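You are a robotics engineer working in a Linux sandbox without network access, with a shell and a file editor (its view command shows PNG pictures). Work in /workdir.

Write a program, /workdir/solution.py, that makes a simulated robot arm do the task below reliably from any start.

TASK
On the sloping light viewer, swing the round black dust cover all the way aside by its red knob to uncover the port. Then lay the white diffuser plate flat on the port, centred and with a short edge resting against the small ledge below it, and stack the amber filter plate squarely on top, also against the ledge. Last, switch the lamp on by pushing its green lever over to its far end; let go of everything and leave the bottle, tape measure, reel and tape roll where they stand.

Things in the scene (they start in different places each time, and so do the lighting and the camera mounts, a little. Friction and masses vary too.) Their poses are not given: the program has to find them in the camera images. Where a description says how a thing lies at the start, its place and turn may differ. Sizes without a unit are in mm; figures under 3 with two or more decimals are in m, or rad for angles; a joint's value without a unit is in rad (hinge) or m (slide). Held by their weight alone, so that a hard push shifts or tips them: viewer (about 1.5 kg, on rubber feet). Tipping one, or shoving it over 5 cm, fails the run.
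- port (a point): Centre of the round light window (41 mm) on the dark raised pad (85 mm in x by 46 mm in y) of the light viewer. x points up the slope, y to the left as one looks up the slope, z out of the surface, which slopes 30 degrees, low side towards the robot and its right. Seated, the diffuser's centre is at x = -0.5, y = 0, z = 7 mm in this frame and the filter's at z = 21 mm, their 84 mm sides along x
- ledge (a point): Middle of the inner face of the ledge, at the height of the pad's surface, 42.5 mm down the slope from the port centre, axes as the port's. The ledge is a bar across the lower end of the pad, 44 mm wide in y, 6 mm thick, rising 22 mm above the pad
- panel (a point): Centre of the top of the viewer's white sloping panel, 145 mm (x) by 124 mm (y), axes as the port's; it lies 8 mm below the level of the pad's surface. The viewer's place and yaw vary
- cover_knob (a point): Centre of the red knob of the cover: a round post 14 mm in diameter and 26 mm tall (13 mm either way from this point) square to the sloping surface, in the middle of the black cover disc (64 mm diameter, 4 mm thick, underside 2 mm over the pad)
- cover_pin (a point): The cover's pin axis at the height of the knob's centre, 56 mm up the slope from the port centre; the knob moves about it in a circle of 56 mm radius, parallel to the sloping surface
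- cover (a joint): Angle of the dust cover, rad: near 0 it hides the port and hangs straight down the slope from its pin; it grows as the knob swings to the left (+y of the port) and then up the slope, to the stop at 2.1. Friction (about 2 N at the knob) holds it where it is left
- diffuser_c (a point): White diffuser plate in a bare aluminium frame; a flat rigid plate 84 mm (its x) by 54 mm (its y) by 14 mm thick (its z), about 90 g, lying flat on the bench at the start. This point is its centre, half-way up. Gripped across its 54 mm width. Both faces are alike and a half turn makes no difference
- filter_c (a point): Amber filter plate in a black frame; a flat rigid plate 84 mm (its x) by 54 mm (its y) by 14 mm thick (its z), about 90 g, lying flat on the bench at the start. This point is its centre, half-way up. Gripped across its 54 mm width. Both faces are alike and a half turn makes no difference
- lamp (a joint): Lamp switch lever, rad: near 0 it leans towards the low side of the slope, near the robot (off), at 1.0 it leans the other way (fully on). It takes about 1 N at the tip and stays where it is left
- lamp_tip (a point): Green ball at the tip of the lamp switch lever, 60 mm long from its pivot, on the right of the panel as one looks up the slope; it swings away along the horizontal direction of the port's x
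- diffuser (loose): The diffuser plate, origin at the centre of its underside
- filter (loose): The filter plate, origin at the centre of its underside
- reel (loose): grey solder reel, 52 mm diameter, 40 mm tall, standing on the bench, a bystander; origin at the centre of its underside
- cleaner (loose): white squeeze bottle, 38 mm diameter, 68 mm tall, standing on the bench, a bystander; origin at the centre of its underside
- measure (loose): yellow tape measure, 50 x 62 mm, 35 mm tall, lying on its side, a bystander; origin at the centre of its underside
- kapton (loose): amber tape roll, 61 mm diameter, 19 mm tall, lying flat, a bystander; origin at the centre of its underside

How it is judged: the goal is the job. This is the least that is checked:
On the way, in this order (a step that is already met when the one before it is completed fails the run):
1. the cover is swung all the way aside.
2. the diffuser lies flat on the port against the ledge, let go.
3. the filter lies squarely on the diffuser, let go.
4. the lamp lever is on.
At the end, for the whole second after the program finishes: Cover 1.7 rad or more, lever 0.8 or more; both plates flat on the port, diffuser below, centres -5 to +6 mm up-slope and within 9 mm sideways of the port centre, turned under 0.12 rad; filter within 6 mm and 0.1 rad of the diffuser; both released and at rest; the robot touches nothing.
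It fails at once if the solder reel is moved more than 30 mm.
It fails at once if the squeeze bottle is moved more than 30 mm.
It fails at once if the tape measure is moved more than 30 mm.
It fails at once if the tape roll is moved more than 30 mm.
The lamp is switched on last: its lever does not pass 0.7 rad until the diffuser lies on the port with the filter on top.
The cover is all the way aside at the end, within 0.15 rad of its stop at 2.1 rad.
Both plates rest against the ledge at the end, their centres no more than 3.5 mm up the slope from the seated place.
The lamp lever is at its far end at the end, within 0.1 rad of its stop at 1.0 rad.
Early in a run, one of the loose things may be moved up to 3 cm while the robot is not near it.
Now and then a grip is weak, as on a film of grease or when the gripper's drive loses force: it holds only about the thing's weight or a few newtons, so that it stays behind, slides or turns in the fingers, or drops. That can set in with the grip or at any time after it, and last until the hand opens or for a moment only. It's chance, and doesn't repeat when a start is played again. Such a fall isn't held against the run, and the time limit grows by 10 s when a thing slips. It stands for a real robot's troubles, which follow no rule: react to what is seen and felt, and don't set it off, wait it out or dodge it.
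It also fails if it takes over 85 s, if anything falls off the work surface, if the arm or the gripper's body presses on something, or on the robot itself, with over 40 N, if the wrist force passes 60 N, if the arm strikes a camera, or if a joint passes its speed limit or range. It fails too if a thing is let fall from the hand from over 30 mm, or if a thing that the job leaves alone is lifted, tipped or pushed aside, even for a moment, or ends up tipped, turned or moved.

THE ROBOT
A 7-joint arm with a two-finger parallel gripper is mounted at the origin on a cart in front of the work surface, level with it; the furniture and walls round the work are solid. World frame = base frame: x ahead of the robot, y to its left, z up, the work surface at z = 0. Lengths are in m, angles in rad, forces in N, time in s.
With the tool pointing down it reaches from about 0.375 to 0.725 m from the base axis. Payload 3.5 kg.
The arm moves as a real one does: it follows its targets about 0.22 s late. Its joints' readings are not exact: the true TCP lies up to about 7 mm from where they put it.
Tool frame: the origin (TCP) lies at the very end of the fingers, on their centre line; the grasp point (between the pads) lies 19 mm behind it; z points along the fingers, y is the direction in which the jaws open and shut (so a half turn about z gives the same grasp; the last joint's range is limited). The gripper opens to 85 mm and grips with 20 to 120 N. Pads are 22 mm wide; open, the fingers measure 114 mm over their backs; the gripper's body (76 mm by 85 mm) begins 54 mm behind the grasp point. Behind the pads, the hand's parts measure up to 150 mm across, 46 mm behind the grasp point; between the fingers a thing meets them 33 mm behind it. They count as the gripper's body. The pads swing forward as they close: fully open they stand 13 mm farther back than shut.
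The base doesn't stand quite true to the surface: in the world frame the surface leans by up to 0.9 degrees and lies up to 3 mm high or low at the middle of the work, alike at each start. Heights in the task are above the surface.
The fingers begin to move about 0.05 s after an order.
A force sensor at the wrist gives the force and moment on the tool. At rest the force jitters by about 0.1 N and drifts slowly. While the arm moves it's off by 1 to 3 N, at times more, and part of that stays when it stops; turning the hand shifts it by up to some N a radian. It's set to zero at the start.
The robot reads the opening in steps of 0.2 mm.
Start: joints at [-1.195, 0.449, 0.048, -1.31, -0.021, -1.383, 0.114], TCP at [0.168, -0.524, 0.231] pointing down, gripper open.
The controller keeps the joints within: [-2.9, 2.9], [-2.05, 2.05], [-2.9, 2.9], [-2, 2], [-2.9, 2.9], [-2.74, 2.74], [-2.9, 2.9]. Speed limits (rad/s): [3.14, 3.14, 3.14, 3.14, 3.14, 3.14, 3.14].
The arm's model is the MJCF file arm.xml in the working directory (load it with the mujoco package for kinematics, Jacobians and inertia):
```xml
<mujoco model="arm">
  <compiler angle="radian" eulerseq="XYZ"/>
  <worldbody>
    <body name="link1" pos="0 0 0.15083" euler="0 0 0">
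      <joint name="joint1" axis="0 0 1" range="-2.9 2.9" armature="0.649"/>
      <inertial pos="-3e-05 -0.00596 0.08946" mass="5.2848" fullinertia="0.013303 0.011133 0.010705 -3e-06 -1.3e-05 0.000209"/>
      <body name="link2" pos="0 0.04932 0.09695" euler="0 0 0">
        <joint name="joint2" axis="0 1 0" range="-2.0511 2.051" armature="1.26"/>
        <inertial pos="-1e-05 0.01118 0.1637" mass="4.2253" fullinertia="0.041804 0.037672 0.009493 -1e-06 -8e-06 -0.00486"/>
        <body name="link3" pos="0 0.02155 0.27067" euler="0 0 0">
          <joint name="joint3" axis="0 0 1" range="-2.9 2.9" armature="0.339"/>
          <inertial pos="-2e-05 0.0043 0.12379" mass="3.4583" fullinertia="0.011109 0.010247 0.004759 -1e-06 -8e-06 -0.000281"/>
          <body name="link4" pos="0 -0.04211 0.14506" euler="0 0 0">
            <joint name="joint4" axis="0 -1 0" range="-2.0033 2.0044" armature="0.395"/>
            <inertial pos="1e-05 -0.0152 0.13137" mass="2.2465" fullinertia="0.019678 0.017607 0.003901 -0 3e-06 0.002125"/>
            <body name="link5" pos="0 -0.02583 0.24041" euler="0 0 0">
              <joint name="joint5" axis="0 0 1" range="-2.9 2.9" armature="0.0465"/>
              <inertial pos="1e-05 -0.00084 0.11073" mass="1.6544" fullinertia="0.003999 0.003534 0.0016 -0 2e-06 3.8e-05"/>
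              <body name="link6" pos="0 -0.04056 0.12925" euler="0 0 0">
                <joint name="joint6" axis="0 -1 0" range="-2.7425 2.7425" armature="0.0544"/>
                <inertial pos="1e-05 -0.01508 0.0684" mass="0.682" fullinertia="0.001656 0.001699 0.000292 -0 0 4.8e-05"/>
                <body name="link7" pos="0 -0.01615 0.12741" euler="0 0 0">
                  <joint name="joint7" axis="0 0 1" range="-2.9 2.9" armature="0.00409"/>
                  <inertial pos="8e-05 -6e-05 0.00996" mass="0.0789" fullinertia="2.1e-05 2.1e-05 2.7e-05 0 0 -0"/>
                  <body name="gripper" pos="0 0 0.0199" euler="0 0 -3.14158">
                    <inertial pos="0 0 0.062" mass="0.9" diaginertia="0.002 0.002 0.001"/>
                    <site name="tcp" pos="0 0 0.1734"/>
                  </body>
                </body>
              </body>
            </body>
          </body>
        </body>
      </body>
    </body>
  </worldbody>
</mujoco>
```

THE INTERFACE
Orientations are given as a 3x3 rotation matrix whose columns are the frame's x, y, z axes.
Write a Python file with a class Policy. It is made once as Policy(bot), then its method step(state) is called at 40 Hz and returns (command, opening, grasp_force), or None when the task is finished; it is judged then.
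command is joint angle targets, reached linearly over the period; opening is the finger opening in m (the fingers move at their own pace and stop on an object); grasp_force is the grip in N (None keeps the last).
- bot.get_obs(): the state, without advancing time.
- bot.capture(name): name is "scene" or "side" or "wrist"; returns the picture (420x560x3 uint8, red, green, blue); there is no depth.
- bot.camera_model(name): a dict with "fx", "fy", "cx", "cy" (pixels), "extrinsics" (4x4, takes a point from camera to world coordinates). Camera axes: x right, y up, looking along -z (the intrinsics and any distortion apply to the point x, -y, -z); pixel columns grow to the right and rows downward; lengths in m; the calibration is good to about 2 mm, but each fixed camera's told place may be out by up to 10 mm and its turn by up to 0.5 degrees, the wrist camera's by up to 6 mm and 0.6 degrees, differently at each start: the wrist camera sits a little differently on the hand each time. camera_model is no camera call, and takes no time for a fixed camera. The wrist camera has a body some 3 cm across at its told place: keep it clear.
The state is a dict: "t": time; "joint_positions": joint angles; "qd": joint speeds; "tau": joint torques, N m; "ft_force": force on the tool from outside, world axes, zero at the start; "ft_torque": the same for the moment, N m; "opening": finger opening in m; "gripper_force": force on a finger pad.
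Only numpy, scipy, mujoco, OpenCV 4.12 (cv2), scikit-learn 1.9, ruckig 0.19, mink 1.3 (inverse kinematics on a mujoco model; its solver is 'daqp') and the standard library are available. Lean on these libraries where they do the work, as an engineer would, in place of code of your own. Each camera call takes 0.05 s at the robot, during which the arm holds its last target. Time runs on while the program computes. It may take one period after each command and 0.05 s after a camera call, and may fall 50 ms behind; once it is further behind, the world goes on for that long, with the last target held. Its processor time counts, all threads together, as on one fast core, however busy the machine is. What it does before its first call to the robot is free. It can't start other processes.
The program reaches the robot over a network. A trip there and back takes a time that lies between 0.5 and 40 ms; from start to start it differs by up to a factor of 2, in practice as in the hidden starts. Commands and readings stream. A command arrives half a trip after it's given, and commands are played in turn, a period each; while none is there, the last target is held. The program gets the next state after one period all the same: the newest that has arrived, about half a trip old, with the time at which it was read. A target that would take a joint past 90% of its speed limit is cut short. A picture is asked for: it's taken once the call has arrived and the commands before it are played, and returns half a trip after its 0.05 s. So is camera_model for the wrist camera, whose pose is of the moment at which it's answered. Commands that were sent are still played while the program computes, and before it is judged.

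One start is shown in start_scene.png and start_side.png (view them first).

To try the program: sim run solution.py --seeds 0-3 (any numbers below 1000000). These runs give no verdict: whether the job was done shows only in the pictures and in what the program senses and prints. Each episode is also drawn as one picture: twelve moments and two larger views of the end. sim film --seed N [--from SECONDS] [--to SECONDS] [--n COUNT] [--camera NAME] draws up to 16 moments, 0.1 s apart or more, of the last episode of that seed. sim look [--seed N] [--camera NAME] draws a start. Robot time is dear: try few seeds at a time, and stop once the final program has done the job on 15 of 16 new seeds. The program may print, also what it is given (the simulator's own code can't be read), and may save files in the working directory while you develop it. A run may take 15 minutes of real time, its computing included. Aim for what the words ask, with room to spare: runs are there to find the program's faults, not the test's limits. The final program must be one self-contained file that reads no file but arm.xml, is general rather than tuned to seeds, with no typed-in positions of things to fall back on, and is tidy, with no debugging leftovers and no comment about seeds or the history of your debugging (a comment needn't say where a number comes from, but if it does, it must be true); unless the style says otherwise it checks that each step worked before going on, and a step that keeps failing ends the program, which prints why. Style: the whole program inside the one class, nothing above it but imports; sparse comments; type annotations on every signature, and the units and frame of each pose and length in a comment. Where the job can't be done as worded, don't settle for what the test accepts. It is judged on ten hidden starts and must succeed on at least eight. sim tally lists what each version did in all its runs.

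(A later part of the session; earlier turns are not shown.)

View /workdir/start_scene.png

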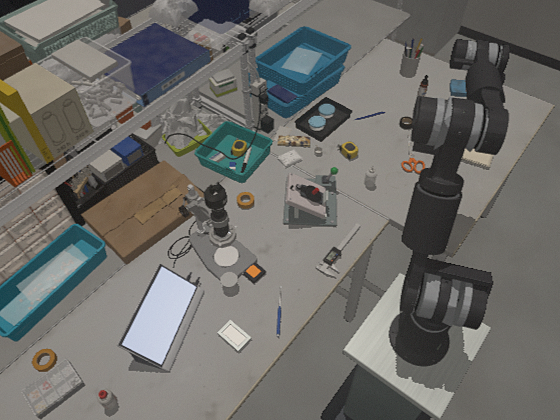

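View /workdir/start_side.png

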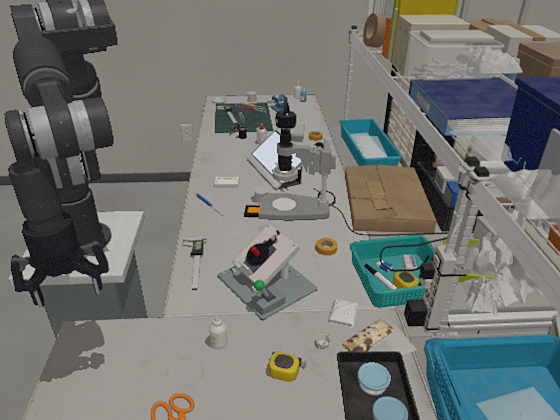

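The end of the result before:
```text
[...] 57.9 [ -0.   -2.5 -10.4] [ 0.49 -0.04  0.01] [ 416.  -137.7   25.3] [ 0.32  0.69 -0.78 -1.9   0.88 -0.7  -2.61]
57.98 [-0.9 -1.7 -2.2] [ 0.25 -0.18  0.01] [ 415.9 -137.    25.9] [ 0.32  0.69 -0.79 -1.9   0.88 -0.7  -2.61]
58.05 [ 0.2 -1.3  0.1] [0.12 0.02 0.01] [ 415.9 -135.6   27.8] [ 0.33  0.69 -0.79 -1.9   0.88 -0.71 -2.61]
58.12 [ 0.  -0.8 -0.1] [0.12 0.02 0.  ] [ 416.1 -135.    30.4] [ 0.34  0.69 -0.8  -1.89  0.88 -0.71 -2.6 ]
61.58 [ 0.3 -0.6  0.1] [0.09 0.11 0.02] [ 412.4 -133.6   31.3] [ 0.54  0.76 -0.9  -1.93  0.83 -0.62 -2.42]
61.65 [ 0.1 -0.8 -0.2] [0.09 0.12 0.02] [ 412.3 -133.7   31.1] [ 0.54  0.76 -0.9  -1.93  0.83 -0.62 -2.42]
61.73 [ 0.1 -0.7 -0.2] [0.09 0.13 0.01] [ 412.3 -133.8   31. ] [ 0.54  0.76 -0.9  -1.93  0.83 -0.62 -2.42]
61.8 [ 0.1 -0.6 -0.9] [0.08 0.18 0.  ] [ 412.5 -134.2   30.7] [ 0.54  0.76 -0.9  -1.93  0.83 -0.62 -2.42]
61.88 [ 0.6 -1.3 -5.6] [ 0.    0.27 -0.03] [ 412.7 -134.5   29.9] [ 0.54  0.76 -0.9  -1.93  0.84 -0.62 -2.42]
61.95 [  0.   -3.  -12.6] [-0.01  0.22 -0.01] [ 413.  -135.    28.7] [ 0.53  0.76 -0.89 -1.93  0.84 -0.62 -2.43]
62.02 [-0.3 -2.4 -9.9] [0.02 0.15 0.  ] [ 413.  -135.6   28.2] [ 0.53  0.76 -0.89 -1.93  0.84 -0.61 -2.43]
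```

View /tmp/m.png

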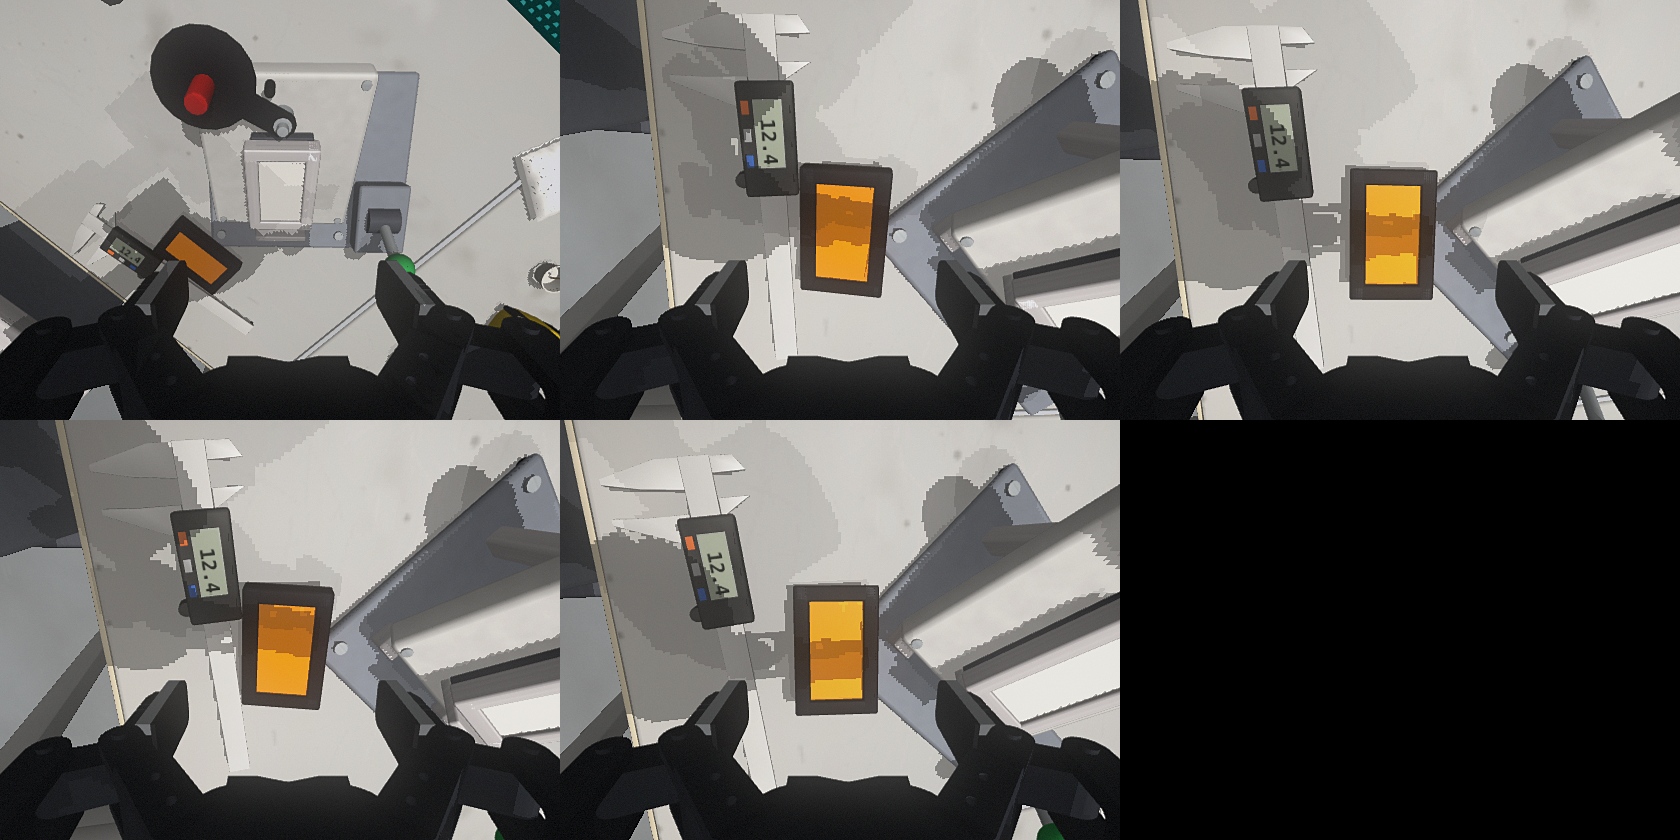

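```bash
cd /workdir; python - <<'E'
import sys;sys.path[:0]=['dev']
from ed import Ed
e=Ed()
e.between("    def _drag(","    def _close(",'''    def _straddle(self, plate: np.ndarray) -> Steps:
        """Lowers the open fingers about a plate (world pose, m); True if they get far enough down to grip it.

        If something beside the plate is in the way it settles for less depth, or tries nearer an end.
        """
        self.opening = self.JAWS_PLATE
        middle = self._grasp(plate)
        for along in (0.0, 0.022, -0.022):  # tool frame, m
            grasp = middle @ self._shift(along, 0, 0)
            above = grasp @ self._shift(0, 0, -0.020)
            yield from self._travel(above, grasp)
            yield from self._settle()
            if not (yield from self._probe(grasp, 0.025, 6.0)):
                return True
            if np.linalg.norm(self._here()[:3, 3] - grasp[:3, 3]) < 0.0045:
                yield from self._move(self._here() @ self._shift(0, 0, -0.0025), 0.02)  # the pads advance as they close
                yield from self._settle()
                return True
            yield from self._move(above, 0.08)
        return False

''')
e.between("        grasp = self._grasp(plate)\n        lifted","            held = yield from self._check_hold(name, taken",'''        if not ((yield from self._straddle(plate)) and (yield from self._close())):
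            self._say(f"no grip on the {name}")
        else:
            grasp = self._here()
            x, _, z = self._apply(np.linalg.inv(grasp), plate[:3, 3])
            pitch = np.arcsin(grasp[:3, 0] @ plate[:3, 2])  # the pads square the plate in all else
            taken = self._shift(x, 0, z) @ self.FLIP @ self._turn(y=pitch)  # plate pose, tool frame, m
            yield from self._move(grasp @ self._shift(0, 0, -0.020), 0.08)
''')
e.save()
E
python dev/mock.py 40 | awk '$2>54 || $6>20 || $12<0.015 || $14<0.008 || /giving/'; sim run dev/drop.py --seeds 9
```

```text
seed 9: ran (76.61 s, 4.52 s of it while the program computed)
  peaks (forces smoothed over 0.04 s; joint_speed as a share of its limit): {'wrist_N': 33.34, 'joint_speed': 0.74}
  printed:
       probe t=3.9-5.0 v=0.04 hit=False went 27.0 of 27.0
       probe t=8.9-9.7 v=0.004 hit=True went 1.9 of 5.0
     12.8 s: cover aside at 2.09 rad
       probe t=19.6-20.9 v=0.025 hit=False went 20.0 of 20.0
       hold t=22.0 (array([ -0.07,  -0.  , -14.55]), 0.0) sup 0.95 F 42.5 0.0528
       hold t=26.1 (array([ -0.22,  -0.16, -15.12]), 0.0) sup 0.97 F 42.5 0.0528
       probe t=27.1-28.4 v=0.006 hit=True went 4.1 of 7.0
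       probe t=29.5-30.4 v=0.006 hit=True went 3.3 of 7.0
       probe t=30.4-31.6 v=0.006 hit=False went 2.1 of 2.1
     33.1 s: diffuser seated at [-0.6  0.3 13.8] mm, turned 0.002 rad
       probe t=39.1-40.4 v=0.025 hit=False went 20.0 of 20.0
       hold t=41.5 (array([  0.1 ,  -0.2 , -12.69]), 0.0) sup 0.9 F 43.5 0.0528
       DROP 43.8 [  0.89 122.43  36.08]
     44.2 s: the filter slipped out of the fingers
       probe t=52.1-53.0 v=0.025 hit=True went 15.8 of 20.0
       hold t=55.2 (array([ 0.66, -0.17, -7.98]), -0.0) sup 0.92 F 41.9 0.0524
       hold t=58.2 (array([ 0.43, -0.14, -7.95]), -0.0) sup 0.93 F 41.9 0.0524
       probe t=59.1-60.5 v=0.006 hit=True went 4.4 of 7.0
       probe t=61.5-62.3 v=0.006 hit=True went 2.5 of 7.0
       probe t=62.3-63.5 v=0.006 hit=False went 1.7 of 1.7
     65.0 s: filter seated at [-1.1 -1.  28. ] mm, turned -0.001 rad
       probe t=68.5-69.9 v=0.04 hit=False went 39.3 of 39.3
       probe t=72.0-73.1 v=0.004 hit=True went 2.6 of 4.6
     75.2 s: lamp on, lever at 1.00 rad
       data/r_2234732.pkl mount [ 0.53 -3.99  3.66] port [ 525.85 -134.54   79.13] 0.78 supports [1.0, 0, 0.97, 0.97, 1.0, 0, 0.96, 0.96, 0.95, 0.97, 0.9, 0, 0.98, 0.99, 0.9, 0.8, 0.97, 0.92, 0.93, 0.96, 0, 0]
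seed 9 drawn, picture: /workdir/pics/film_16_9.png
1 run
```

```bash
cd /workdir; sed -n 1,545p solution.py
```

```bash
cd /workdir; sed -n '546,$p' solution.py; awk 'length>120{print FILENAME": "FNR" "length}' solution.py
```

```text
from collections import deque
from collections.abc import Callable, Generator, Iterator, Sequence
from typing import Any, NamedTuple

import cv2
import mink
import mujoco
import numpy as np
import ruckig
from scipy.interpolate import BSpline, CubicSpline
from scipy.optimize import least_squares


class Policy:
    """Uncovers the viewer's port, stacks both plates on it and switches the lamp on.

    Units are m, rad, N and s. A pose is a 4x4 matrix, in the world frame unless said otherwise.
    The port and tool frames are the task's; a plate's frame is at the centre of its top face.
    The job is a generator that yields once per control period.
    """

    class Failure(Exception):
        """A step cannot be done; the program ends."""

    class Slip(Exception):
        """The plate has left the fingers."""

    class Shot(NamedTuple):
        rgb: np.ndarray
        free: np.ndarray  # 1 where the hand does not hide the scene
        lens: np.ndarray  # 3x3, camera frame to homogeneous pixels
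        eye: np.ndarray  # camera pose, world, m
        tool: np.ndarray  # tool pose, world, m

    Steps = Generator[None, None, Any]

    PERIOD = 0.025  # s
    TRIES = 4
    SLOPE = np.pi / 6  # rad
    PLATE = np.array([0.084, 0.054, 0.014])  # size, plate frame, m
    PANE = np.array([0.0636, 0.0336])  # size, plate frame, m
    SEAT_X = -0.0005  # seated plate's centre, port frame, m
    KNOB_HEIGHT, BALL_HEIGHT = 0.096, 0.089  # centres above the bench, m
    KNOB_RADIUS, BALL_RADIUS = 0.007, 0.013  # m
    COVER_ARM, LEVER_ARM = 0.056, 0.060  # m
    COVER_STOP, LEVER_STOP = 2.1, 1.0  # rad
    LEVER_PIVOT = (-0.047, -0.100, -0.045)  # port frame turned level, m
    REACH = (0.33, 0.74)  # from the base axis, m
    CLEAR_HEIGHT = 0.19  # TCP height that clears the viewer, world, m
    JAWS_WIDE, JAWS_PLATE = 0.085, 0.067  # openings, m
    BITE = 0.0105  # fingertips below a gripped plate's top face, m
    GRIP = 40.0  # N
    JOINT_SPEEDS = np.array([1.4, 1.4, 1.4, 1.4, 1.6, 1.6, 2.1])  # rad/s
    FLIP = np.diag([1.0, -1.0, -1.0, 1.0])  # points the tool down a frame's z axis
    HALF_TURN = np.diag([-1.0, -1.0, 1.0, 1.0])

    def __init__(self, bot: Any) -> None:
        model = mujoco.MjModel.from_xml_path("arm.xml")
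        self.arm = mink.Configuration(model)
        self.aim = mink.FrameTask("tcp", "site", position_cost=1.0, orientation_cost=0.3)
        self.limits = [mink.ConfigurationLimit(model, min_distance_from_limits=0.04)]
        self.bot = bot
        self.cameras = {name: bot.camera_model(name) for name in ("scene", "side", "wrist")}
        self.state = bot.get_obs()
        self.q = np.array(self.state["joint_positions"])
        self.mount = np.linalg.inv(self._fk(self.q)) @ self.cameras["wrist"]["extrinsics"]  # tool frame, m
        self.port = np.eye(4)  # world, m; set once the viewer is seen
        self.forces = deque(maxlen=6)  # world axes, N
        self.opening = self.JAWS_WIDE
        self.holding = False
        self.job = self._job()

    def step(self, state: dict[str, Any]) -> tuple[np.ndarray, float, float] | None:
        self.state = state
        self.forces.append(state["ft_force"])
        try:
            next(self.job)
        except StopIteration:
            return None
        except self.Failure as failure:
            self._say(f"giving up: {failure}")
            return None
        return self.q, self.opening, self.GRIP

    def _say(self, text: str) -> None:
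        print(f"{self.state['t']:5.1f} s: {text}")

    # ---- the job ----

    def _job(self) -> Steps:
        yield from self._find_viewer()
        yield from self._open_cover()
        seat = self._shift(self.SEAT_X, 0, self.PLATE[2])  # plate pose, port frame, m
        diffuser = yield from self._install("diffuser", seat)
        seat = self._shift(self.SEAT_X, diffuser[1, 3], 2 * self.PLATE[2]) @ self._turn(z=self._yaw(diffuser) / 2)
        yield from self._install("filter", seat)
        yield from self._switch_on()

    def _find_viewer(self) -> Steps:
        calibrated = self._calibrate(self._shoot("wrist"))
        guess = self._guess_port(self._shoot("scene"))
        if guess is None:
            guess = self._guess_port(self._shoot("side"))
        if guess is None:
            raise self.Failure("the fixed cameras do not show the knob and the lever")
        self.port = guess
        for attempt in range(self.TRIES):
            yield from self._travel(self._port_view(attempt))
            shot = yield from self._look()
            if not calibrated:
                calibrated = self._calibrate(shot)
                shot = self._shoot("wrist")
            offsets = self._blobs(shot, "red", self._knob(0.07))
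            centred = guess @ self._shift(*min(offsets, key=np.linalg.norm, default=(0, 0)), 0)
            port, support = max((self._fit_port(shot, centred @ self._turn(z=yaw), 0.07) for yaw in (0, -0.07, 0.07)),
                                key=lambda fit: fit[1])
            if calibrated and support > 0.6:
                self.port = port
                return
        raise self.Failure("the wrist camera cannot make out the " + ("viewer" if calibrated else "fingers"))

    def _port_view(self, attempt: int = 0) -> np.ndarray:
        """Tool pose (world, m) for looking at the port; each new attempt stands a little aside."""
        return self.port @ self._shift(0.010, 0.012 * attempt * (-1) ** attempt, 0.065) @ self.FLIP

    def _open_cover(self) -> Steps:
        for attempt in range(self.TRIES + 1):
            shot = yield from self._look()
            angle = self._cover_angle(shot)
            if angle is not None:
                port, support = self._fit_port(shot, self.port, angle)
                if support > 0.6:
                    self.port = port
                    angle = self._cover_angle(shot) or angle
                    if angle > self.COVER_STOP - 0.07:
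                        self._say(f"cover aside at {angle:.2f} rad")
                        return
                    if attempt < self.TRIES:
                        yield from self._swing(self._knob, angle, self.COVER_STOP, self.COVER_ARM, self.KNOB_RADIUS, 0.0)
            yield from self._travel(self._port_view(attempt))
        raise self.Failure("the cover is not seen at its stop")

    def _switch_on(self) -> Steps:
        view = self._shift(0, 0, 0.06) @ self._ball(self.LEVER_STOP / 2) @ self._shift(-0.01, 0, 0) @ self.FLIP
        self.opening = 0.060
        for attempt in range(self.TRIES + 1):
            yield from self._travel(self._shift(0, 0, 0.01 * attempt) @ view)
            angle = self._lever_angle((yield from self._look()))
            if angle is not None and angle > self.LEVER_STOP - 0.06:
                self._say(f"lamp on, lever at {angle:.2f} rad")
                return
            if angle is not None and attempt < self.TRIES:
                yield from self._swing(self._ball, angle, self.LEVER_STOP, self.LEVER_ARM, self.BALL_RADIUS, 1.0)
                self.opening = 0.060
        raise self.Failure("the lever is not seen at its far end")

    def _swing(self, handle: Callable[[float], np.ndarray], start: float, stop: float, arm: float,
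               radius: float, roll: float) -> Steps:
        """Takes a round handle loosely between the pads and pushes it until its stop is felt.

        handle gives its world pose (m) at an angle, y the way to push; arm and radius are in m.
        roll is 1 if it rolls up the pad: the pad then rises with it, lest friction lock it.
        """
        play = 0.007  # either side of the handle, m

        def hand(angle: float, lead: float = play) -> np.ndarray:
            depth = 0.005 + roll * radius * (stop - angle)  # of the fingertips below the handle's centre, m
            return handle(angle) @ self._shift(0, lead, -depth) @ self.FLIP

        self.opening = 2 * (radius + play)
        yield from self._travel(handle(start) @ self._shift(0, 0, 0.022) @ self.FLIP, hand(start))
        yield from self._settle()
        if not (yield from self._probe(hand(start, 0.0), 0.04, 8.0)):
            near = max(start, stop - 0.002 / arm)
            yield from self._move(hand(start), 0.03)
            knots = [self.q]
            for angle in np.linspace(start, near, 10)[1:]:
                knots.append(self._ik(hand(angle), knots[-1]))
            jammed = self._guard(8.0)
            if (yield from self._follow(knots, (near - start) * arm / 0.05, 0.35, jammed)) or (yield from self._settle(jammed)):
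                yield from self._halt()
            else:
                yield from self._probe(hand(stop + 0.003 / arm), 0.004, 1.5)
            yield from self._move(self._here() @ self._shift(0, play, 0), 0.05)
        yield from self._move(self._here() @ self._shift(0, 0, -0.035), 0.15)
        self.opening = self.JAWS_WIDE

    def _install(self, name: str, seat: np.ndarray) -> Steps:
        """Lays a plate on its seat (port frame, m) and returns its pose as seen there, port frame."""
        plate, last = None, None
        for _ in range(self.TRIES + 1):
            if plate is None:
                plate = yield from self._find_plate(name, last)
            if self._seated(plate, seat) is None:
                try:
                    plate = yield from self._transfer(name, plate, seat)
                except self.Slip:
                    self._say(f"the {name} slipped out of the fingers")
                    self.holding, plate = False, None
                    yield from self._settle()
                    self.opening = self.JAWS_WIDE
                    yield from self._move(self._here() @ self._shift(0, 0, -0.02), 0.1)
                last = self._here()
            seen = None if plate is None else self._seated(plate, seat)
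            if seen is not None:
                self._say(f"{name} seated at {np.round(1000 * seen[:3, 3], 1)} mm, turned {self._yaw(seen):.3f} rad")
                return seen
        raise self.Failure(f"the {name} could not be seated")

    def _seated(self, plate: np.ndarray, seat: np.ndarray) -> np.ndarray | None:
        """The plate's pose (world, m) in the port frame if it lies on the seat (port frame), else None."""
        seen = np.linalg.inv(self.port) @ plate
        if seen[0, 0] < 0:
            seen = seen @ self.HALF_TURN
        error = np.linalg.inv(seat) @ seen
        placed = np.all(np.abs(error[:3, 3]) < [0.0025, 0.0035, 0.005])
        return seen if placed and abs(self._yaw(error)) < 0.05 and error[2, 2] > np.cos(0.08) else None

    def _transfer(self, name: str, plate: np.ndarray, seat: np.ndarray) -> Steps:
        """One try at moving a plate (world pose, m) to its seat (port frame, m); returns where it is seen after."""
        if not ((yield from self._straddle(plate)) and (yield from self._close())):
            self._say(f"no grip on the {name}")
        else:
            grasp = self._here()
            x, _, z = self._apply(np.linalg.inv(grasp), plate[:3, 3])
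            pitch = np.arcsin(grasp[:3, 0] @ plate[:3, 2])  # the pads square the plate in all else
            taken = self._shift(x, 0, z) @ self.FLIP @ self._turn(y=pitch)  # plate pose, tool frame, m
            yield from self._move(grasp @ self._shift(0, 0, -0.020), 0.08)
            held = yield from self._check_hold(name, taken, 0.004, 0.1)
            if held is not None and self.state["gripper_force"] > 0.7 * self.GRIP:
                yield from self._carry(seat, held)
                held = yield from self._check_hold(name, held, 0.008, 0.25)
                if held is not None:
                    yield from self._lay(seat, held)
                    yield from self._release()
                    return (yield from self._inspect(name, self.port @ seat, 0.0002))
                yield from self._move(self._here() @ self._shift(0, 0, -0.03), 0.15)
                yield from self._travel(grasp @ self._shift(0, 0, -0.045), grasp)
            self._say(f"the {name} is not held firmly; putting it back")
            yield from self._settle()
            yield from self._probe(grasp, 0.015, 6.0)
        yield from self._release()
        return (yield from self._inspect(name, plate, 0.001))

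    def _grasp(self, plate: np.ndarray) -> np.ndarray | None:
        """Tool pose (world, m) that grips a plate (world pose, m); None if it is out of reach.

        Unless the hand is already there, it prefers the camera up the slope, or else towards the base and
        clear of what stands behind. Close to the base the hand leans outwards a little.
        """
        tool = plate @ self._shift(0, 0, -self.BITE - self._setback(self.PLATE[1])) @ self.FLIP
        here, point = self._here(), tool[:3, 3]
        if np.linalg.norm(here[:3, 3] - point) < 0.08:
            camera_side = here[:3, 0]
        elif plate[:3, 2] @ self.port[:3, 2] > np.cos(0.75 * self.SLOPE):
            camera_side = self.port[:3, 0]
        else:
            camera_side = -point
        axis = np.cross([0, 0, 1], point) / np.hypot(*point[:2])
        for upright in sorted((tool, tool @ self.HALF_TURN), key=lambda pose: -pose[:3, 0] @ camera_side):
            for lean in (0.0, 0.05, 0.1):
                pose = self._shift(*point) @ self._turn(*(lean * axis)) @ self._shift(*-point) @ upright
                if self._solve(pose) is not None:
                    return pose
        return None

    def _straddle(self, plate: np.ndarray) -> Steps:
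        """Lowers the open fingers about a plate (world pose, m); True if they get far enough down to grip it.

        If something beside the plate is in the way it settles for less depth, or tries nearer an end.
        """
        self.opening = self.JAWS_PLATE
        middle = self._grasp(plate)
        for along in (0.0, 0.022, -0.022):  # tool frame, m
            grasp = middle @ self._shift(along, 0, 0)
            above = grasp @ self._shift(0, 0, -0.020)
            yield from self._travel(above, grasp)
            yield from self._settle()
            if not (yield from self._probe(grasp, 0.025, 6.0)):
                return True
            if np.linalg.norm(self._here()[:3, 3] - grasp[:3, 3]) < 0.0045:
                yield from self._move(self._here() @ self._shift(0, 0, -0.0025), 0.02)  # the pads advance as they close
                yield from self._settle()
                return True
            yield from self._move(above, 0.08)
        return False

    def _close(self) -> Steps:
        """Closes the fingers; True if they stop on a plate's width."""
        self.opening = 0.0
        widths = deque(maxlen=6)
        for _ in range(60):
            yield
            widths.append(self.state["opening"])
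            if len(widths) == widths.maxlen and np.ptp(widths) < 0.0005 and widths[-1] < self.JAWS_PLATE - 0.004:
                break
        self.holding = abs(widths[-1] - self.PLATE[1]) < 0.004
        return self.holding

    def _release(self) -> Steps:
        self.holding = False
        self.opening = self.JAWS_PLATE
        for _ in range(40):
            yield
            if self.state["opening"] > self.JAWS_PLATE - 0.004:
                break
        yield from self._move(self._here() @ self._shift(0, 0, -0.030), 0.12)
        self.opening = self.JAWS_WIDE

    def _check_hold(self, name: str, expected: np.ndarray, slide: float, tilt: float) -> Steps:
        """The held plate's pose (tool frame, m); None if it has sunk by slide (m) or tilted by tilt (rad)."""
        shot = yield from self._look()
        plate, support = self._fit_plate(shot, name, shot.tool @ expected, 0.001, 20)
        if support < 0.5:
            return None
        held = np.linalg.inv(shot.tool) @ plate
        change = np.linalg.inv(expected) @ held
        return held if abs(change[2, 3]) < slide and change[2, 2] > np.cos(tilt) else None

    def _over_seat(self, seat: np.ndarray, held: np.ndarray, up_slope: float, height: float) -> np.ndarray:
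        """Tool pose (world, m) that holds the plate (tool frame) off its seat (port frame) by these lengths (m)."""
        return self.port @ seat @ self._shift(up_slope, 0, height) @ np.linalg.inv(held)

    def _carry(self, seat: np.ndarray, held: np.ndarray) -> Steps:
        """Brings the held plate (tool frame, m) over its seat (port frame, m), just higher than the ledge."""
        goal = self._over_seat(seat, held, 0.005, 0.029 + self.PLATE[2] - seat[2, 3])
        lifted = self._here()
        lifted[2, 3] = max(0.060, lifted[2, 3] + 0.025)  # above the reel, m
        yield from self._move(lifted, 0.2)
        x, y, _ = self._apply(np.linalg.inv(self._level()), lifted[:3, 3])
        if np.hypot(x, y) < 0.17 or y < 0.1:
            yield from self._travel(goal)
        else:  # low over the bench, and in from the side below the parked cover
            via = self._apply(self._level(), np.array([[0.0, 0.16, 0.038], [-0.015, 0.07, 0.038]]))
            yield from self._move(goal, 0.35, list(via), self._solve(goal))

    def _lay(self, seat: np.ndarray, held: np.ndarray) -> Steps:
        """Feels for the ledge, then for the seat (port frame, m), with the held plate (tool frame, m)."""
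        underside = seat[2, 3] - self.PLATE[2]
        height = max(0.010 - underside, 0.005)  # clear of the cover's hub, yet below the top of the ledge, m
        yield from self._move(self._over_seat(seat, held, 0.004, height), 0.08)
        yield from self._settle()
        felt = yield from self._probe(self._over_seat(seat, held, -0.003, height), 0.006, 2.5)
        touch = np.linalg.inv(self.port @ seat) @ self._here() @ held
        ledge = touch[0, 3] if felt else 0.0  # plate centre up the slope from its seat, m
        yield from self._move(self._over_seat(seat, held, ledge + 0.0015, 0.004), 0.025)
        yield from self._settle()
        yield from self._probe(self._over_seat(seat, held, ledge + 0.0015, -0.003), 0.006, 2.5)
        touch = np.linalg.inv(self.port @ seat) @ self._here() @ held
        yield from self._probe(self._over_seat(seat, held, ledge - 0.0005, touch[2, 3] + 0.0004), 0.006, 3.0)

    def _find_plate(self, name: str, last: np.ndarray | None) -> Steps:
        """World pose (m) of a plate, sought first under the tool pose (world, m) it was last held in."""
        for view, radius in self._views(name, last):
            for guess in (yield from self._survey(name, view, radius)):
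                plate = yield from self._inspect(name, guess, 0.001)
                if plate is not None:
                    return plate
        raise self.Failure(f"the {name} is nowhere to be seen")

    def _views(self, name: str, last: np.ndarray | None) -> Iterator[tuple[np.ndarray, float]]:
        """Tool poses (world, m) under which a plate may lie, likeliest first, each with a radius (m) to search."""
        if last is not None:
            yield last, 0.15
        for camera in ("scene", "side"):
            found = self._search(self._shoot(camera), name, self._shift(0.45, 0, self.PLATE[2]), 0.48, 0.003)
            grasps = [self._grasp(pose) for pose in found[:5] if np.linalg.norm(pose[:2, 3] - self.port[:2, 3]) > 0.09]
            yield from [(grasp, 0.08) for grasp in grasps if grasp is not None][:2]
        yield self._port_view(), 0.15

    def _survey(self, name: str, view: np.ndarray, radius: float) -> Steps:
        """Likely world poses (m) of a plate within radius (m) of a tool pose (world, m), seen from high above."""
        spot = view[:2, 3] * max(1.0, 0.39 / np.linalg.norm(view[:2, 3]))  # within the upright hand's reach
        low = self._shift(*spot, 0) @ self._turn(z=self._yaw(view)) @ self.FLIP
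        yield from self._travel(self._shift(0, 0, self.CLEAR_HEIGHT) @ low, None if self._solve(low) is None else low)
        shot = yield from self._look()
        planes = [self._shift(*spot, self.PLATE[2])]
        if np.linalg.norm(spot - self.port[:2, 3]) < radius + 0.05:
            planes += [self.port @ self._shift(-0.03, 0.02, z) for z in (0.010, 0.028)]
        fits = []
        for plane in planes:
            for pose in self._search(shot, name, plane, radius, 0.002)[:2]:
                fits.append(self._fit_plate(shot, name, pose, 0.001, 12))
                if fits[-1][1] > 0.9:
                    return [fits[-1][0]]
        return [pose for pose, support in sorted(fits, key=lambda fit: -fit[1]) if support > 0.5][:2]

    def _inspect(self, name: str, guess: np.ndarray, depth: float) -> Steps:
        """World pose (m) of the plate near a guessed one, from close above it; None if it is not there.

        depth (m) is the doubt about its height.
        """
        grasp = self._grasp(guess)
        for _ in range(3):
            if grasp is None:
                break
            yield from self._travel(grasp @ self._shift(0, 0, -0.060), grasp)
            shot = yield from self._look()
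            fits = [self._fit_plate(shot, name, guess, depth, 20)]
            if fits[0][1] < 0.8:
                fits += [self._fit_plate(shot, name, pose, 0.001, 20)
                         for pose in self._search(shot, name, guess, 0.05, 0.002)[:1]]
            guess, support = max(fits, key=lambda fit: fit[1])
            if support < 0.55:
                break
            grasp = self._grasp(guess)
            if grasp is not None:
                change = np.linalg.inv(shot.tool) @ grasp
                if np.hypot(*change[:2, 3]) < 0.025 and change[0, 0] > np.cos(0.25):
                    return guess
        return None

    # ---- motion ----

    def _fk(self, q: np.ndarray) -> np.ndarray:
        """World pose (m) of the tool."""
        self.arm.update(q)
        return self.arm.get_transform_frame_to_world("tcp", "site").as_matrix()

    def _here(self) -> np.ndarray:
        """World pose (m) of the tool as commanded."""
        return self._fk(self.q)

    def _ik(self, pose: np.ndarray, q: np.ndarray, rounds: int = 30, damping: float = 1e-5) -> np.ndarray:
        """Joint angles near q for a tool pose (world, m)."""
        self.arm.update(q)
        self.aim.set_target(mink.SE3.from_matrix(pose))
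        for _ in range(rounds):
            change = mink.solve_ik(self.arm, [self.aim], 1.0, "daqp", damping=damping, limits=self.limits)
            size = np.abs(change).max()
            self.arm.integrate_inplace(change, min(1.0, 0.2 / max(size, 1e-9)))
            if size < 1e-5:
                break
        return self.arm.q

    def _reaches(self, q: np.ndarray, pose: np.ndarray, slack: float = 3e-4) -> bool:
        """Whether the joint angles put the tool at the pose (world, m), within slack (m and rad)."""
        return np.allclose(self._fk(q), pose, atol=slack)

    def _solve(self, pose: np.ndarray) -> np.ndarray | None:
        """Joint angles for a tool pose (world, m), None if out of reach.

        The posture depends on the pose alone, so the joints' errors repeat from visit to visit.
        """
        bearing = np.arctan2(pose[1, 3], pose[0, 3])
        roll = (bearing - self._yaw(pose) + 3.25) % (2 * np.pi) - 3.25
        for seed in (roll, roll - np.copysign(2 * np.pi, roll)):
            q = self._ik(pose, np.array([bearing, 0.45, 0.0, -1.5, 0.0, -1.1, np.clip(seed, -2.8, 2.8)]))
            if self._reaches(q, pose):
                return q
        return None

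    def _tick(self) -> Steps:
        yield
        if self.holding and self.state["opening"] < self.PLATE[1] - 0.008:
            raise self.Slip

    def _settle(self, stop: Callable[[], bool] = lambda: False) -> Steps:
        """Waits for the arm to catch up with its target; True if stopped first."""
        for _ in range(32):
            yield from self._tick()
            if stop():
                return True
            lag = np.abs(self._fk(self.state["joint_positions"]) - self._here())
            if lag[:3, 3].max() < 0.0005 and lag.max() < 0.003 and np.abs(self.state["qd"]).max() < 0.02:
                break
        return False

    def _follow(self, knots: Sequence[np.ndarray], duration: float, ramp: float,
                stop: Callable[[], bool] = lambda: False) -> Steps:
        """Runs through evenly spaced joint angles in duration (s) plus ramp (s); True if stopped first."""
        path = CubicSpline(np.linspace(0, 1, len(knots)), knots)
        rate = 1 / max(duration, (np.abs(path(np.linspace(0, 1, 50), 1)) / self.JOINT_SPEEDS).max(), 0.05)
        limits = ruckig.InputParameter(1)
        limits.target_position = [1.0]
        limits.max_velocity, limits.max_acceleration, limits.max_jerk = [rate], [rate / ramp], [4 * rate / ramp**2]
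        timing = ruckig.Trajectory(1)
        ruckig.Ruckig(1).calculate(limits, timing)
        for time in np.arange(self.PERIOD, timing.duration + self.PERIOD, self.PERIOD):
            self.q = path(timing.at_time(min(time, timing.duration))[0][0])
            yield from self._tick()
            if stop():
                return True
        return False

    def _move(self, goal: np.ndarray, speed: float, via: Sequence[np.ndarray] = (), end: np.ndarray | None = None,
              stop: Callable[[], bool] = lambda: False) -> Steps:
        """Moves the tool to a pose (world, m) at up to speed (m/s), rounding the via points (world, m).

        end is the posture to arrive in, by default the nearest. True if stopped first.
        """
        end = self._ik(goal, self.q) if end is None else end
        if not self._reaches(end, goal, 3e-3):
            raise self.Failure(f"the tool cannot reach {np.round(goal[:3, 3], 3)}")
        corners = np.array([self._here()[:3, 3], *via, goal[:3, 3]])
        order = min(2, len(corners) - 1)
        breaks = np.r_[[0] * order, np.linspace(0, 1, len(corners) - order + 1), [1] * order]
        points = BSpline(breaks, corners, order)(np.linspace(0, 1, 200))
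        lengths = np.r_[0, np.cumsum(np.linalg.norm(np.diff(points, axis=0), axis=1) + 1e-9)]
        knots = np.linspace(self.q, end, 13 if via else 4)
        for q, length in zip(knots[1:-1], np.linspace(0, lengths[-1], len(knots))[1:]):
            pose = self._fk(q)
            pose[:3, 3] = [np.interp(length, lengths, column) for column in points.T]
            q[:] = self._ik(pose, q, 3, 3e-3)
        return (yield from self._follow(knots, lengths[-1] / speed, np.clip(1.3 * speed, 0.08, 0.45), stop))

    def _travel(self, goal: np.ndarray, work: np.ndarray | None = None) -> Steps:
        """Moves the tool to a pose (world, m), over everything unless it is near.

        It arrives in a posture from which it can go on to the work pose (world, m).
        """
        work = goal if work is None else work
        start = self._here()
        offset = np.linalg.inv(goal) @ start
        if np.hypot(*offset[:2, 3]) < 0.05 and offset[0, 0] > np.cos(0.6):
            posture = self._ik(work, self.q)
            if self._reaches(posture, work):
                yield from self._move(goal, 0.25, end=self._ik(goal, posture))
                return
        posture = self._solve(work)
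        if posture is None:
            raise self.Failure(f"the tool cannot reach {np.round(work[:3, 3], 3)}")
        height = self.CLEAR_HEIGHT + 0.02 * self.holding
        via = [np.array([*pose[:2, 3], max(pose[2, 3], height)]) for pose in (start, goal)]
        yield from self._move(goal, 0.4, via, self._ik(goal, posture))

    def _guard(self, force: float, way: np.ndarray | None = None) -> Callable[[], bool]:
        """A test of whether the tool meets this much more force (N) than now, against a way (world) if given."""
        rest = np.mean(self.forces, axis=0)

        def blocked() -> bool:
            extra = (self.forces[-1] + self.forces[-2]) / 2 - rest
            if way is None:
                return np.linalg.norm(extra) > force
            return -extra @ way > force * np.linalg.norm(way) or np.linalg.norm(extra) > force + 8.0

        return blocked

    def _halt(self) -> Steps:
        """Takes the target back to where the arm is."""
        self.q = np.array(self.state["joint_positions"])
        yield from self._tick()

    def _probe(self, goal: np.ndarray, speed: float, force: float) -> Steps:
        """Moves straight towards a tool pose (world, m) and halts, True, if held back by this force (N)."""
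```

```text
        blocked = self._guard(force, goal[:3, 3] - self._here()[:3, 3])
        if (yield from self._move(goal, speed, stop=blocked)) or (yield from self._settle(blocked)):
            yield from self._halt()
            return True
        return False

    # ---- geometry ----

    @staticmethod
    def _shift(x: float, y: float, z: float) -> np.ndarray:
        """Translation by x, y, z (m) in the frame it is appended to."""
        pose = np.eye(4)
        pose[:3, 3] = x, y, z
        return pose

    @staticmethod
    def _turn(x: float = 0.0, y: float = 0.0, z: float = 0.0) -> np.ndarray:
        """Rotation by the vector x, y, z (rad) in the frame it is appended to."""
        pose = np.eye(4)
        pose[:3, :3] = cv2.Rodrigues(np.array([x, y, z], float))[0]
        return pose

    @staticmethod
    def _apply(pose: np.ndarray, points: np.ndarray) -> np.ndarray:
        """Points (m) taken from the pose's own frame to its parent frame."""
        return points @ pose[:3, :3].T + pose[:3, 3]

    @staticmethod
    def _yaw(pose: np.ndarray) -> float:
        return float(np.arctan2(pose[1, 0], pose[0, 0]))

    @staticmethod
    def _setback(opening: float) -> float:
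        """How far (m) the fingertips stand behind the TCP at this opening (m)."""
        return 0.0569 - float(np.sqrt(0.05715**2 - (opening / 2 - 0.0057) ** 2))

    def _level(self) -> np.ndarray:
        """World pose (m) of the port frame turned level."""
        return self.port @ self._turn(y=self.SLOPE)

    def _knob(self, angle: float) -> np.ndarray:
        """World pose (m) of the knob's centre at this cover angle; x points at the pin, y along its way."""
        pin = self.port @ self._shift(self.COVER_ARM, 0, 0.019)
        return pin @ self._turn(z=-angle) @ self._shift(-self.COVER_ARM, 0, 0)

    def _ball(self, angle: float) -> np.ndarray:
        """World pose (m) of the lever's ball at this angle; z points up, y along its way."""
        lean = angle - self.LEVER_STOP / 2
        pivot = self._level() @ self._shift(*self.LEVER_PIVOT) @ self._turn(z=-np.pi / 2)
        return pivot @ self._shift(0, self.LEVER_ARM * np.sin(lean), self.LEVER_ARM * np.cos(lean))

    # ---- vision ----

    def _look(self) -> Steps:
        yield from self._settle()
        return self._shoot("wrist")

    def _shoot(self, name: str) -> Shot:
        rgb = self.bot.capture(name)
        state = self.bot.get_obs()
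        tool = self._fk(state["joint_positions"])
        model = self.cameras[name]
        lens = np.array([[model["fx"], 0, -model["cx"]], [0, -model["fy"], -model["cy"]], [0, 0, -1]])
        eye = tool @ self.mount if name == "wrist" else model["extrinsics"]
        shot = self.Shot(rgb, np.ones(rgb.shape[:2], np.uint8), lens, eye, tool)
        if name == "wrist":
            half, back = state["opening"] / 2, self._setback(state["opening"])
            tips = np.array([[0.011, -half, -back], [0.011, half, -back]])  # tool frame, m
            (left, top), (right, _) = self._project(shot, self._apply(tool, tips)).astype(int)
            shot.free[top - 4:] = 0
            shot.free[:top + 88, left + 7:right - 6] = 1
        return shot

    @staticmethod
    def _project(shot: Shot, points: np.ndarray) -> np.ndarray:
        """Pixels of world points (m)."""
        pixels = (points - shot.eye[:3, 3]) @ shot.eye[:3, :3] @ shot.lens.T
        return pixels[..., :2] / pixels[..., 2:]

    @staticmethod
    def _homography(shot: Shot, plane: np.ndarray) -> np.ndarray:
        """Takes x, y (m) on the z = 0 plane of a world pose to pixels."""
        return shot.lens @ (np.linalg.inv(shot.eye) @ plane)[:3, [0, 1, 3]]

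    @staticmethod
    def _sample(image: np.ndarray, pixels: np.ndarray) -> np.ndarray:
        grid = pixels.astype(np.float32).reshape(len(pixels), -1, 2)
        return cv2.remap(image, grid, None, cv2.INTER_LINEAR).reshape(pixels.shape[:-1])

    def _blobs(self, shot: Shot, colour: str, plane: np.ndarray) -> list[np.ndarray]:
        """Where red or green patches of a handle's size lie on a plane (world pose): x, y in its frame, m."""
        r, g, b = cv2.split(shot.rgb.astype(np.float32))
        if colour == "red":
            mask = (r > 1.4 * np.maximum(g, b) + 10) & (np.abs(g - b) < 0.3 * (r - g))
        else:
            mask = g > 1.4 * np.maximum(r, b) + 6
        _, _, stats, centres = cv2.connectedComponentsWithStats(mask.astype(np.uint8))
        to_plane = np.linalg.inv(self._homography(shot, plane))
        found = []
        for pixels, centre in zip(stats[1:, cv2.CC_STAT_AREA], centres[1:]):
            x, y, w = to_plane @ np.append(centre, 1.0)
            if 7e-5 < pixels / (w * shot.lens[0, 0]) ** 2 < 1.2e-3:  # apparent area, m^2
                found.append(np.array([x, y]) / w)
        return found

    def _cover_angle(self, shot: Shot) -> float | None:
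        for x, y in self._blobs(shot, "red", self.port @ self._shift(self.COVER_ARM, 0, 0.021)):
            if abs(np.hypot(x, y) - self.COVER_ARM) < 0.008:
                return float(np.arctan2(y, -x))
        return None

    def _lever_angle(self, shot: Shot) -> float | None:
        for x, y in self._blobs(shot, "green", self._ball(0.0)):
            if abs(x) < 0.008 and -0.01 < y < 0.07:
                return float(np.arcsin(y / self.LEVER_ARM - np.sin(self.LEVER_STOP / 2)) + self.LEVER_STOP / 2)
        return None

    @staticmethod
    def _edge(start: Sequence[float], end: Sequence[float], sign: int) -> np.ndarray:
        """Rows of point (m, part's frame), tangent and sign along a straight edge.

        Seen from the camera the part lies to the left; it is darker (-1), lighter (1) or either (0).
        """
        span = np.subtract(end, start)
        count = max(int(np.linalg.norm(span) / 0.002), 5)
        points = start + np.outer((np.arange(count) + 0.5) / count, span)
        return np.c_[points, np.tile(np.append(span / np.linalg.norm(span), sign), (count, 1))]

    def _outline(self, size: Sequence[float], top: float, bottom: float, eye: np.ndarray, sign: int) -> np.ndarray:
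        """Edges of the silhouette of a box about the z axis, seen from eye (all m, box's frame)."""
        corners = np.array([[1, -1], [1, 1], [-1, 1], [-1, -1]]) * np.asarray(size[:2]) / 2
        edges = []
        for a, b in zip(corners, np.roll(corners, -1, axis=0)):
            middle = (a + b) / 2
            z = bottom if (eye[:2] - middle) @ middle > 0 else top
            edges.append(self._edge([*(a + 0.05 * (b - a)), z], [*(b + 0.05 * (a - b)), z], sign))
        return np.vstack(edges)

    def _fit(self, shot: Shot, guess: np.ndarray, edges: np.ndarray, doubt: Sequence[float],
             reach: int) -> tuple[np.ndarray, float]:
        """Fits a part's edges to the picture, starting within reach pixels of the guessed world pose (m).

        doubt weighs shifts (m) and turns (rad) in the part's frame. Returns the world pose and the
        support: the share of the edges found there, lengthwise and crosswise ones counting alike.
        """
        grey = cv2.GaussianBlur(shot.rgb.astype(np.float32).mean(axis=2), (0, 0), 0.6)
        points, tangents, signs = edges[:, :3], edges[:, 3:6], edges[:, 6:]

        def moved(x: np.ndarray) -> np.ndarray:
            step = x * doubt
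            return guess @ self._shift(*step[:3]) @ self._turn(*step[3:])

        def evidence(inside: np.ndarray, outside: np.ndarray) -> np.ndarray:
            """Contrast of the right sign, levelling off at 1; dark parts are expected to show much of it."""
            ratio = (inside - outside) / (np.minimum(inside, outside) + 10)
            ratio = np.maximum(np.where(signs == 0, np.abs(ratio), signs * ratio), 0)
            return ratio / (ratio + np.where(signs < 0, 0.3, 0.08))

        def smeared(spots: np.ndarray) -> np.ndarray:
            return np.mean([self._sample(grey, spots + k * along[:, None]) for k in (-2, 0, 2)], axis=0)

        def misses(x: np.ndarray) -> np.ndarray:
            """Pixel gaps along the normals, under a Cauchy loss, and the prior."""
            gaps = ((self._project(shot, self._apply(moved(x), points)) - targets) * out)[rows].sum(axis=1)
            scale = span / 3
            return np.concatenate([np.sign(gaps) * scale * np.sqrt(np.log1p((gaps / scale) ** 2)), x])

        x = np.zeros(6)
        for stage, span in enumerate((4.0, 3.0, 2.0, 1.5)):  # pixels
            pixels = self._project(shot, self._apply(moved(x), points))
            along = self._project(shot, self._apply(moved(x), points + 1e-4 * tangents)) - pixels
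            along /= np.linalg.norm(along, axis=1, keepdims=True)
            out = along[:, ::-1] * [-1, 1]
            visible = self._sample(shot.free, pixels) > 0
            if stage == 0:
                shifts = np.mgrid[-reach:reach + 1, -reach:reach + 1].reshape(2, -1).T
                spots = pixels[:, None] + shifts
                votes = evidence(*(self._sample(grey, spots + k * out[:, None]) for k in (-1.5, 1.5)))
                pixels += shifts[(votes * self._sample(shot.free, spots))[visible].sum(axis=0).argmax()]
            steps = np.arange(-span - 1, span + 1.1, 0.25)
            profile = smeared(pixels[:, None] + steps[:, None] * out[:, None])
            steps, slope = steps[4:-4], np.abs(profile[:, 2:-6] - profile[:, 6:-2])
            strength = evidence(profile[:, :-8], profile[:, 8:])
            strength[:, [0, -1]] = 0
            strength[:, 1:-1] *= slope[:, 1:-1] >= np.maximum(slope[:, :-2], slope[:, 2:])
            best = (strength * np.exp(-(steps / span) ** 2)).argmax(axis=1)
            targets = pixels + steps[best, None] * out
            rows = visible & (strength[np.arange(len(best)), best] > 0.2)
            if rows.sum() < 12:
                return guess, 0.0
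            fit = least_squares(misses, x, max_nfev=10)
            x = fit.x
        rows[rows] = np.abs(fit.fun[:-6]) < 0.63  # a gap of one pixel
        lengthwise = np.abs(tangents[:, 0]) > 0.7
        shares = [rows[way].sum() / max(visible[way].sum(), 0.6 * way.sum()) for way in (lengthwise, ~lengthwise)]
        return moved(x), float(np.sqrt(np.prod(shares)))

    def _calibrate(self, shot: Shot) -> bool:
        """Corrects the wrist camera's mount by the outline of the wide open fingers; True if they were found."""
        x, y, z = 0.0100, 0.0426, -0.013  # corner of a pad's tip, tool frame, m
        chain = np.array([[x, y + 0.0065, z], [x, y, z], [-x, y, z], [-0.011, y, z - 0.022]])
        edges = np.vstack([self._edge(a, b, -1) for corners in (chain, chain[::-1] * [1, -1, 1])
                           for a, b in zip(corners, corners[1:])])
        # The mount turns about the camera, so the fit is made in the camera's frame.
        to_camera = np.linalg.inv(self.mount)
        edges[:, :3] = self._apply(to_camera, edges[:, :3])
        edges[:, 3:6] = edges[:, 3:6] @ to_camera[:3, :3].T
        shot = shot._replace(free=np.ones_like(shot.free))
        doubt = [0.005, 0.005, 0.005, 1e-4, 1e-4, 0.01]
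        seen, support = max((self._fit(shot, shot.eye @ self._shift(0, 0, depth), edges, doubt, 22)
                             for depth in (-0.003, 0.0, 0.003, 0.006)), key=lambda fit: fit[1])
        if support > 0.75:
            self.mount = self.mount @ np.linalg.inv(seen) @ shot.eye
        return support > 0.75

    def _guess_port(self, shot: Shot) -> np.ndarray | None:
        """Rough world pose (m) of the port from the knob and the lever's ball, both as at the start."""
        spacing, bearing = 0.121, -2.11  # knob to ball, port frame turned level, m and rad
        pairs = [(abs(np.linalg.norm(ball - knob) - spacing), knob, ball)
                 for knob in self._blobs(shot, "red", self._shift(0, 0, self.KNOB_HEIGHT))
                 for ball in self._blobs(shot, "green", self._shift(0, 0, self.BALL_HEIGHT))
                 if self.REACH[0] < np.linalg.norm(knob) < self.REACH[1]]
        miss, knob, ball = min(pairs, key=lambda pair: pair[0], default=(np.inf, None, None))
        if miss > 0.02:
            return None
        yaw = np.arctan2(*(ball - knob)[::-1]) - bearing
        slope = self._shift(*knob, self.KNOB_HEIGHT) @ self._turn(z=yaw) @ self._turn(y=-self.SLOPE)
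        return slope @ self._shift(0, -0.004, -0.019)

    def _fit_port(self, shot: Shot, guess: np.ndarray, cover: float) -> tuple[np.ndarray, float]:
        """World pose (m) of the port, and its support, from what the cover (rad) leaves of the pad and panel."""
        eye = self._apply(np.linalg.inv(guess), shot.eye[:3, 3])
        pad = self._outline((0.0846, 0.0455), 0.0, -0.008, eye, -1)
        pad[pad[:, 0] < -0.042, 2] = 0.0 if eye[0] > -0.0425 else 0.022  # the ledge's foot or top
        centre = np.array([0.0125, 0.0, 0.0])  # of the panel, port frame, m
        panel = self._outline((0.1426, 0.1216), -0.009, -0.009, eye - centre, 0)[::2]  # less its rounded edges
        panel[:, :3] += centre
        edges = np.vstack([pad, panel[panel[:, 0] > -0.05]])
        # Where each line of sight crosses the cover's plane, in the cover's frame.
        crossing = edges[:, :3] + (eye - edges[:, :3]) * (0.004 - edges[:, 2:3]) / (eye[2] - edges[:, 2:3])
        x, y, _ = self._apply(np.linalg.inv(self._knob(cover)) @ self.port, crossing).T
        hidden = (np.hypot(x, y) < 0.037) | (np.hypot(x - x.clip(0, self.COVER_ARM), y) < 0.014)
        return self._fit(shot, guess, edges[~hidden], [0.005, 0.005, 0.004, 0.001, 0.001, 0.03], 12)

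    def _fit_plate(self, shot: Shot, name: str, guess: np.ndarray, depth: float, reach: int) -> tuple[np.ndarray, float]:
        """World pose (m) of a plate within reach pixels of the guessed one, and its support.

        depth (m) is the doubt along its normal. It keeps the guessed tilt unless another fits clearly better.
        """
        def fit(start: np.ndarray, tilt: float, reach: int) -> tuple[np.ndarray, float]:
            eye = self._apply(np.linalg.inv(start), shot.eye[:3, 3])
            edges = [self._outline(self.PANE, -0.0025, -0.001, eye, 1),  # recessed, so its near edge is the frame's
                     self._outline(self.PLATE - 0.001, -0.0005, -0.0135, eye, -1 if name == "filter" else 0)]
            if name == "diffuser":
                top = self._outline(self.PLATE - 0.001, -0.0005, -0.0005, eye, 0)
                edges.append(top[edges[1][:, 2] < -0.01])
            return self._fit(shot, start, np.vstack(edges), [0.005, 0.005, depth, tilt, tilt, 0.05], reach)

        def best(*fits: tuple[np.ndarray, float]) -> tuple[np.ndarray, float]:
            return max(fits, key=lambda result: result[1])

        flat = fit(guess, 0.0005, reach)
        if 0.3 < flat[1] < 0.95:  # the parallel edges at the ends are easily mistaken for one another
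            flat = best(flat, fit(flat[0], 0.0005, reach),
                        *(fit(flat[0] @ self._shift(x, 0, 0), 0.0005, 1) for x in (-0.01, -0.0025, 0.0025, 0.01)))
        if flat[1] > 0.8:
            return flat
        tilted = best(*(fit(guess @ self._turn(y=pitch), 0.05, reach) for pitch in (-0.2, 0.0, 0.2)))
        return tilted if tilted[1] > flat[1] + 0.1 else flat

    def _search(self, shot: Shot, name: str, plane: np.ndarray, radius: float, cell: float) -> list[np.ndarray]:
        """World poses (m), best first, of a plate whose top face lies in the plane (world pose).

        It is sought within radius (m) of the plane's origin, on a grid of this cell size (m).
        """
        r, g, b = cv2.split(shot.rgb.astype(np.float32) + 10)
        layers = cv2.merge([np.log(r + g + b), np.clip((r - b) / (r + b) / 0.4, 0, 1), shot.free.astype(np.float32)])
        half = int((radius + 0.05) / cell)
        grid = np.array([[cell, 0, -half * cell], [0, cell, -half * cell], [0, 0, 1]])
        offsets = np.arange(-int(0.05 / cell), int(0.05 / cell) + 1) * cell
        inside = np.hypot(*np.mgrid[-half:half + 1, -half:half + 1]) * cell < radius
        run = int(0.005 / cell) * 2 + 1

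        def kernel(size: float, filled: bool) -> np.ndarray:
            beyond = (np.abs(offsets) - size / 2) / cell
            weights = np.clip(-beyond if filled else 1.5 - np.abs(beyond), 0, 1)
            return (weights / weights.sum()).astype(np.float32)

        found = []
        for yaw in np.linspace(-np.pi / 2, np.pi / 2, 30, endpoint=False):
            frame = plane @ self._turn(z=yaw)
            light, amber, free = cv2.split(cv2.warpPerspective(
                layers, self._homography(shot, frame) @ grid, inside.shape, flags=cv2.INTER_LINEAR | cv2.WARP_INVERSE_MAP))
            slopes = cv2.Sobel(light, -1, 1, 0, scale=0.25), cv2.Sobel(light, -1, 0, 1, scale=0.25)
            score = np.zeros_like(light)
            for axis, box in enumerate(((1, run), (run, 1))):
                straight = np.maximum(np.abs(cv2.blur(slopes[axis], box)) - np.abs(cv2.blur(slopes[1 - axis], box)), 0)
                straight *= free / (straight + 0.04)
                for size in (self.PLATE, self.PANE):
                    sides = cv2.sepFilter2D(straight, -1, kernel(size[0], axis == 1), kernel(size[1], axis == 0))
                    score += np.sqrt(np.maximum(sides, 0)) / 4
            pane = [kernel(size - 0.008, True) for size in self.PANE]
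            clutter = cv2.magnitude(*slopes)
            score -= 0.6 * cv2.sepFilter2D(clutter / (clutter + 0.1), -1, *pane)
            amber = cv2.sepFilter2D(amber, -1, *pane)
            score *= inside * np.clip(2 * amber if name == "filter" else 2 - 2.5 * amber, 0, 1)
            for _ in range(4):
                _, peak, _, (i, j) = cv2.minMaxLoc(score)
                found.append((peak, frame @ self._shift((i - half) * cell, (j - half) * cell, 0)))
                cv2.circle(score, (i, j), int(radius / 8 / cell), 0, -1)
        distinct = []
        for peak, pose in sorted(found, key=lambda item: -item[0]):
            apart = all(np.linalg.norm(pose[:3, 3] - other[:3, 3]) > radius / 8 for other in distinct)
            if apart and peak > 0.3 and self.REACH[0] < np.hypot(*pose[:2, 3]) < self.REACH[1]:
                distinct.append(pose)
        return distinct
solution.py: 139 121
solution.py: 180 128
solution.py: 790 121
solution.py: 838 123
```

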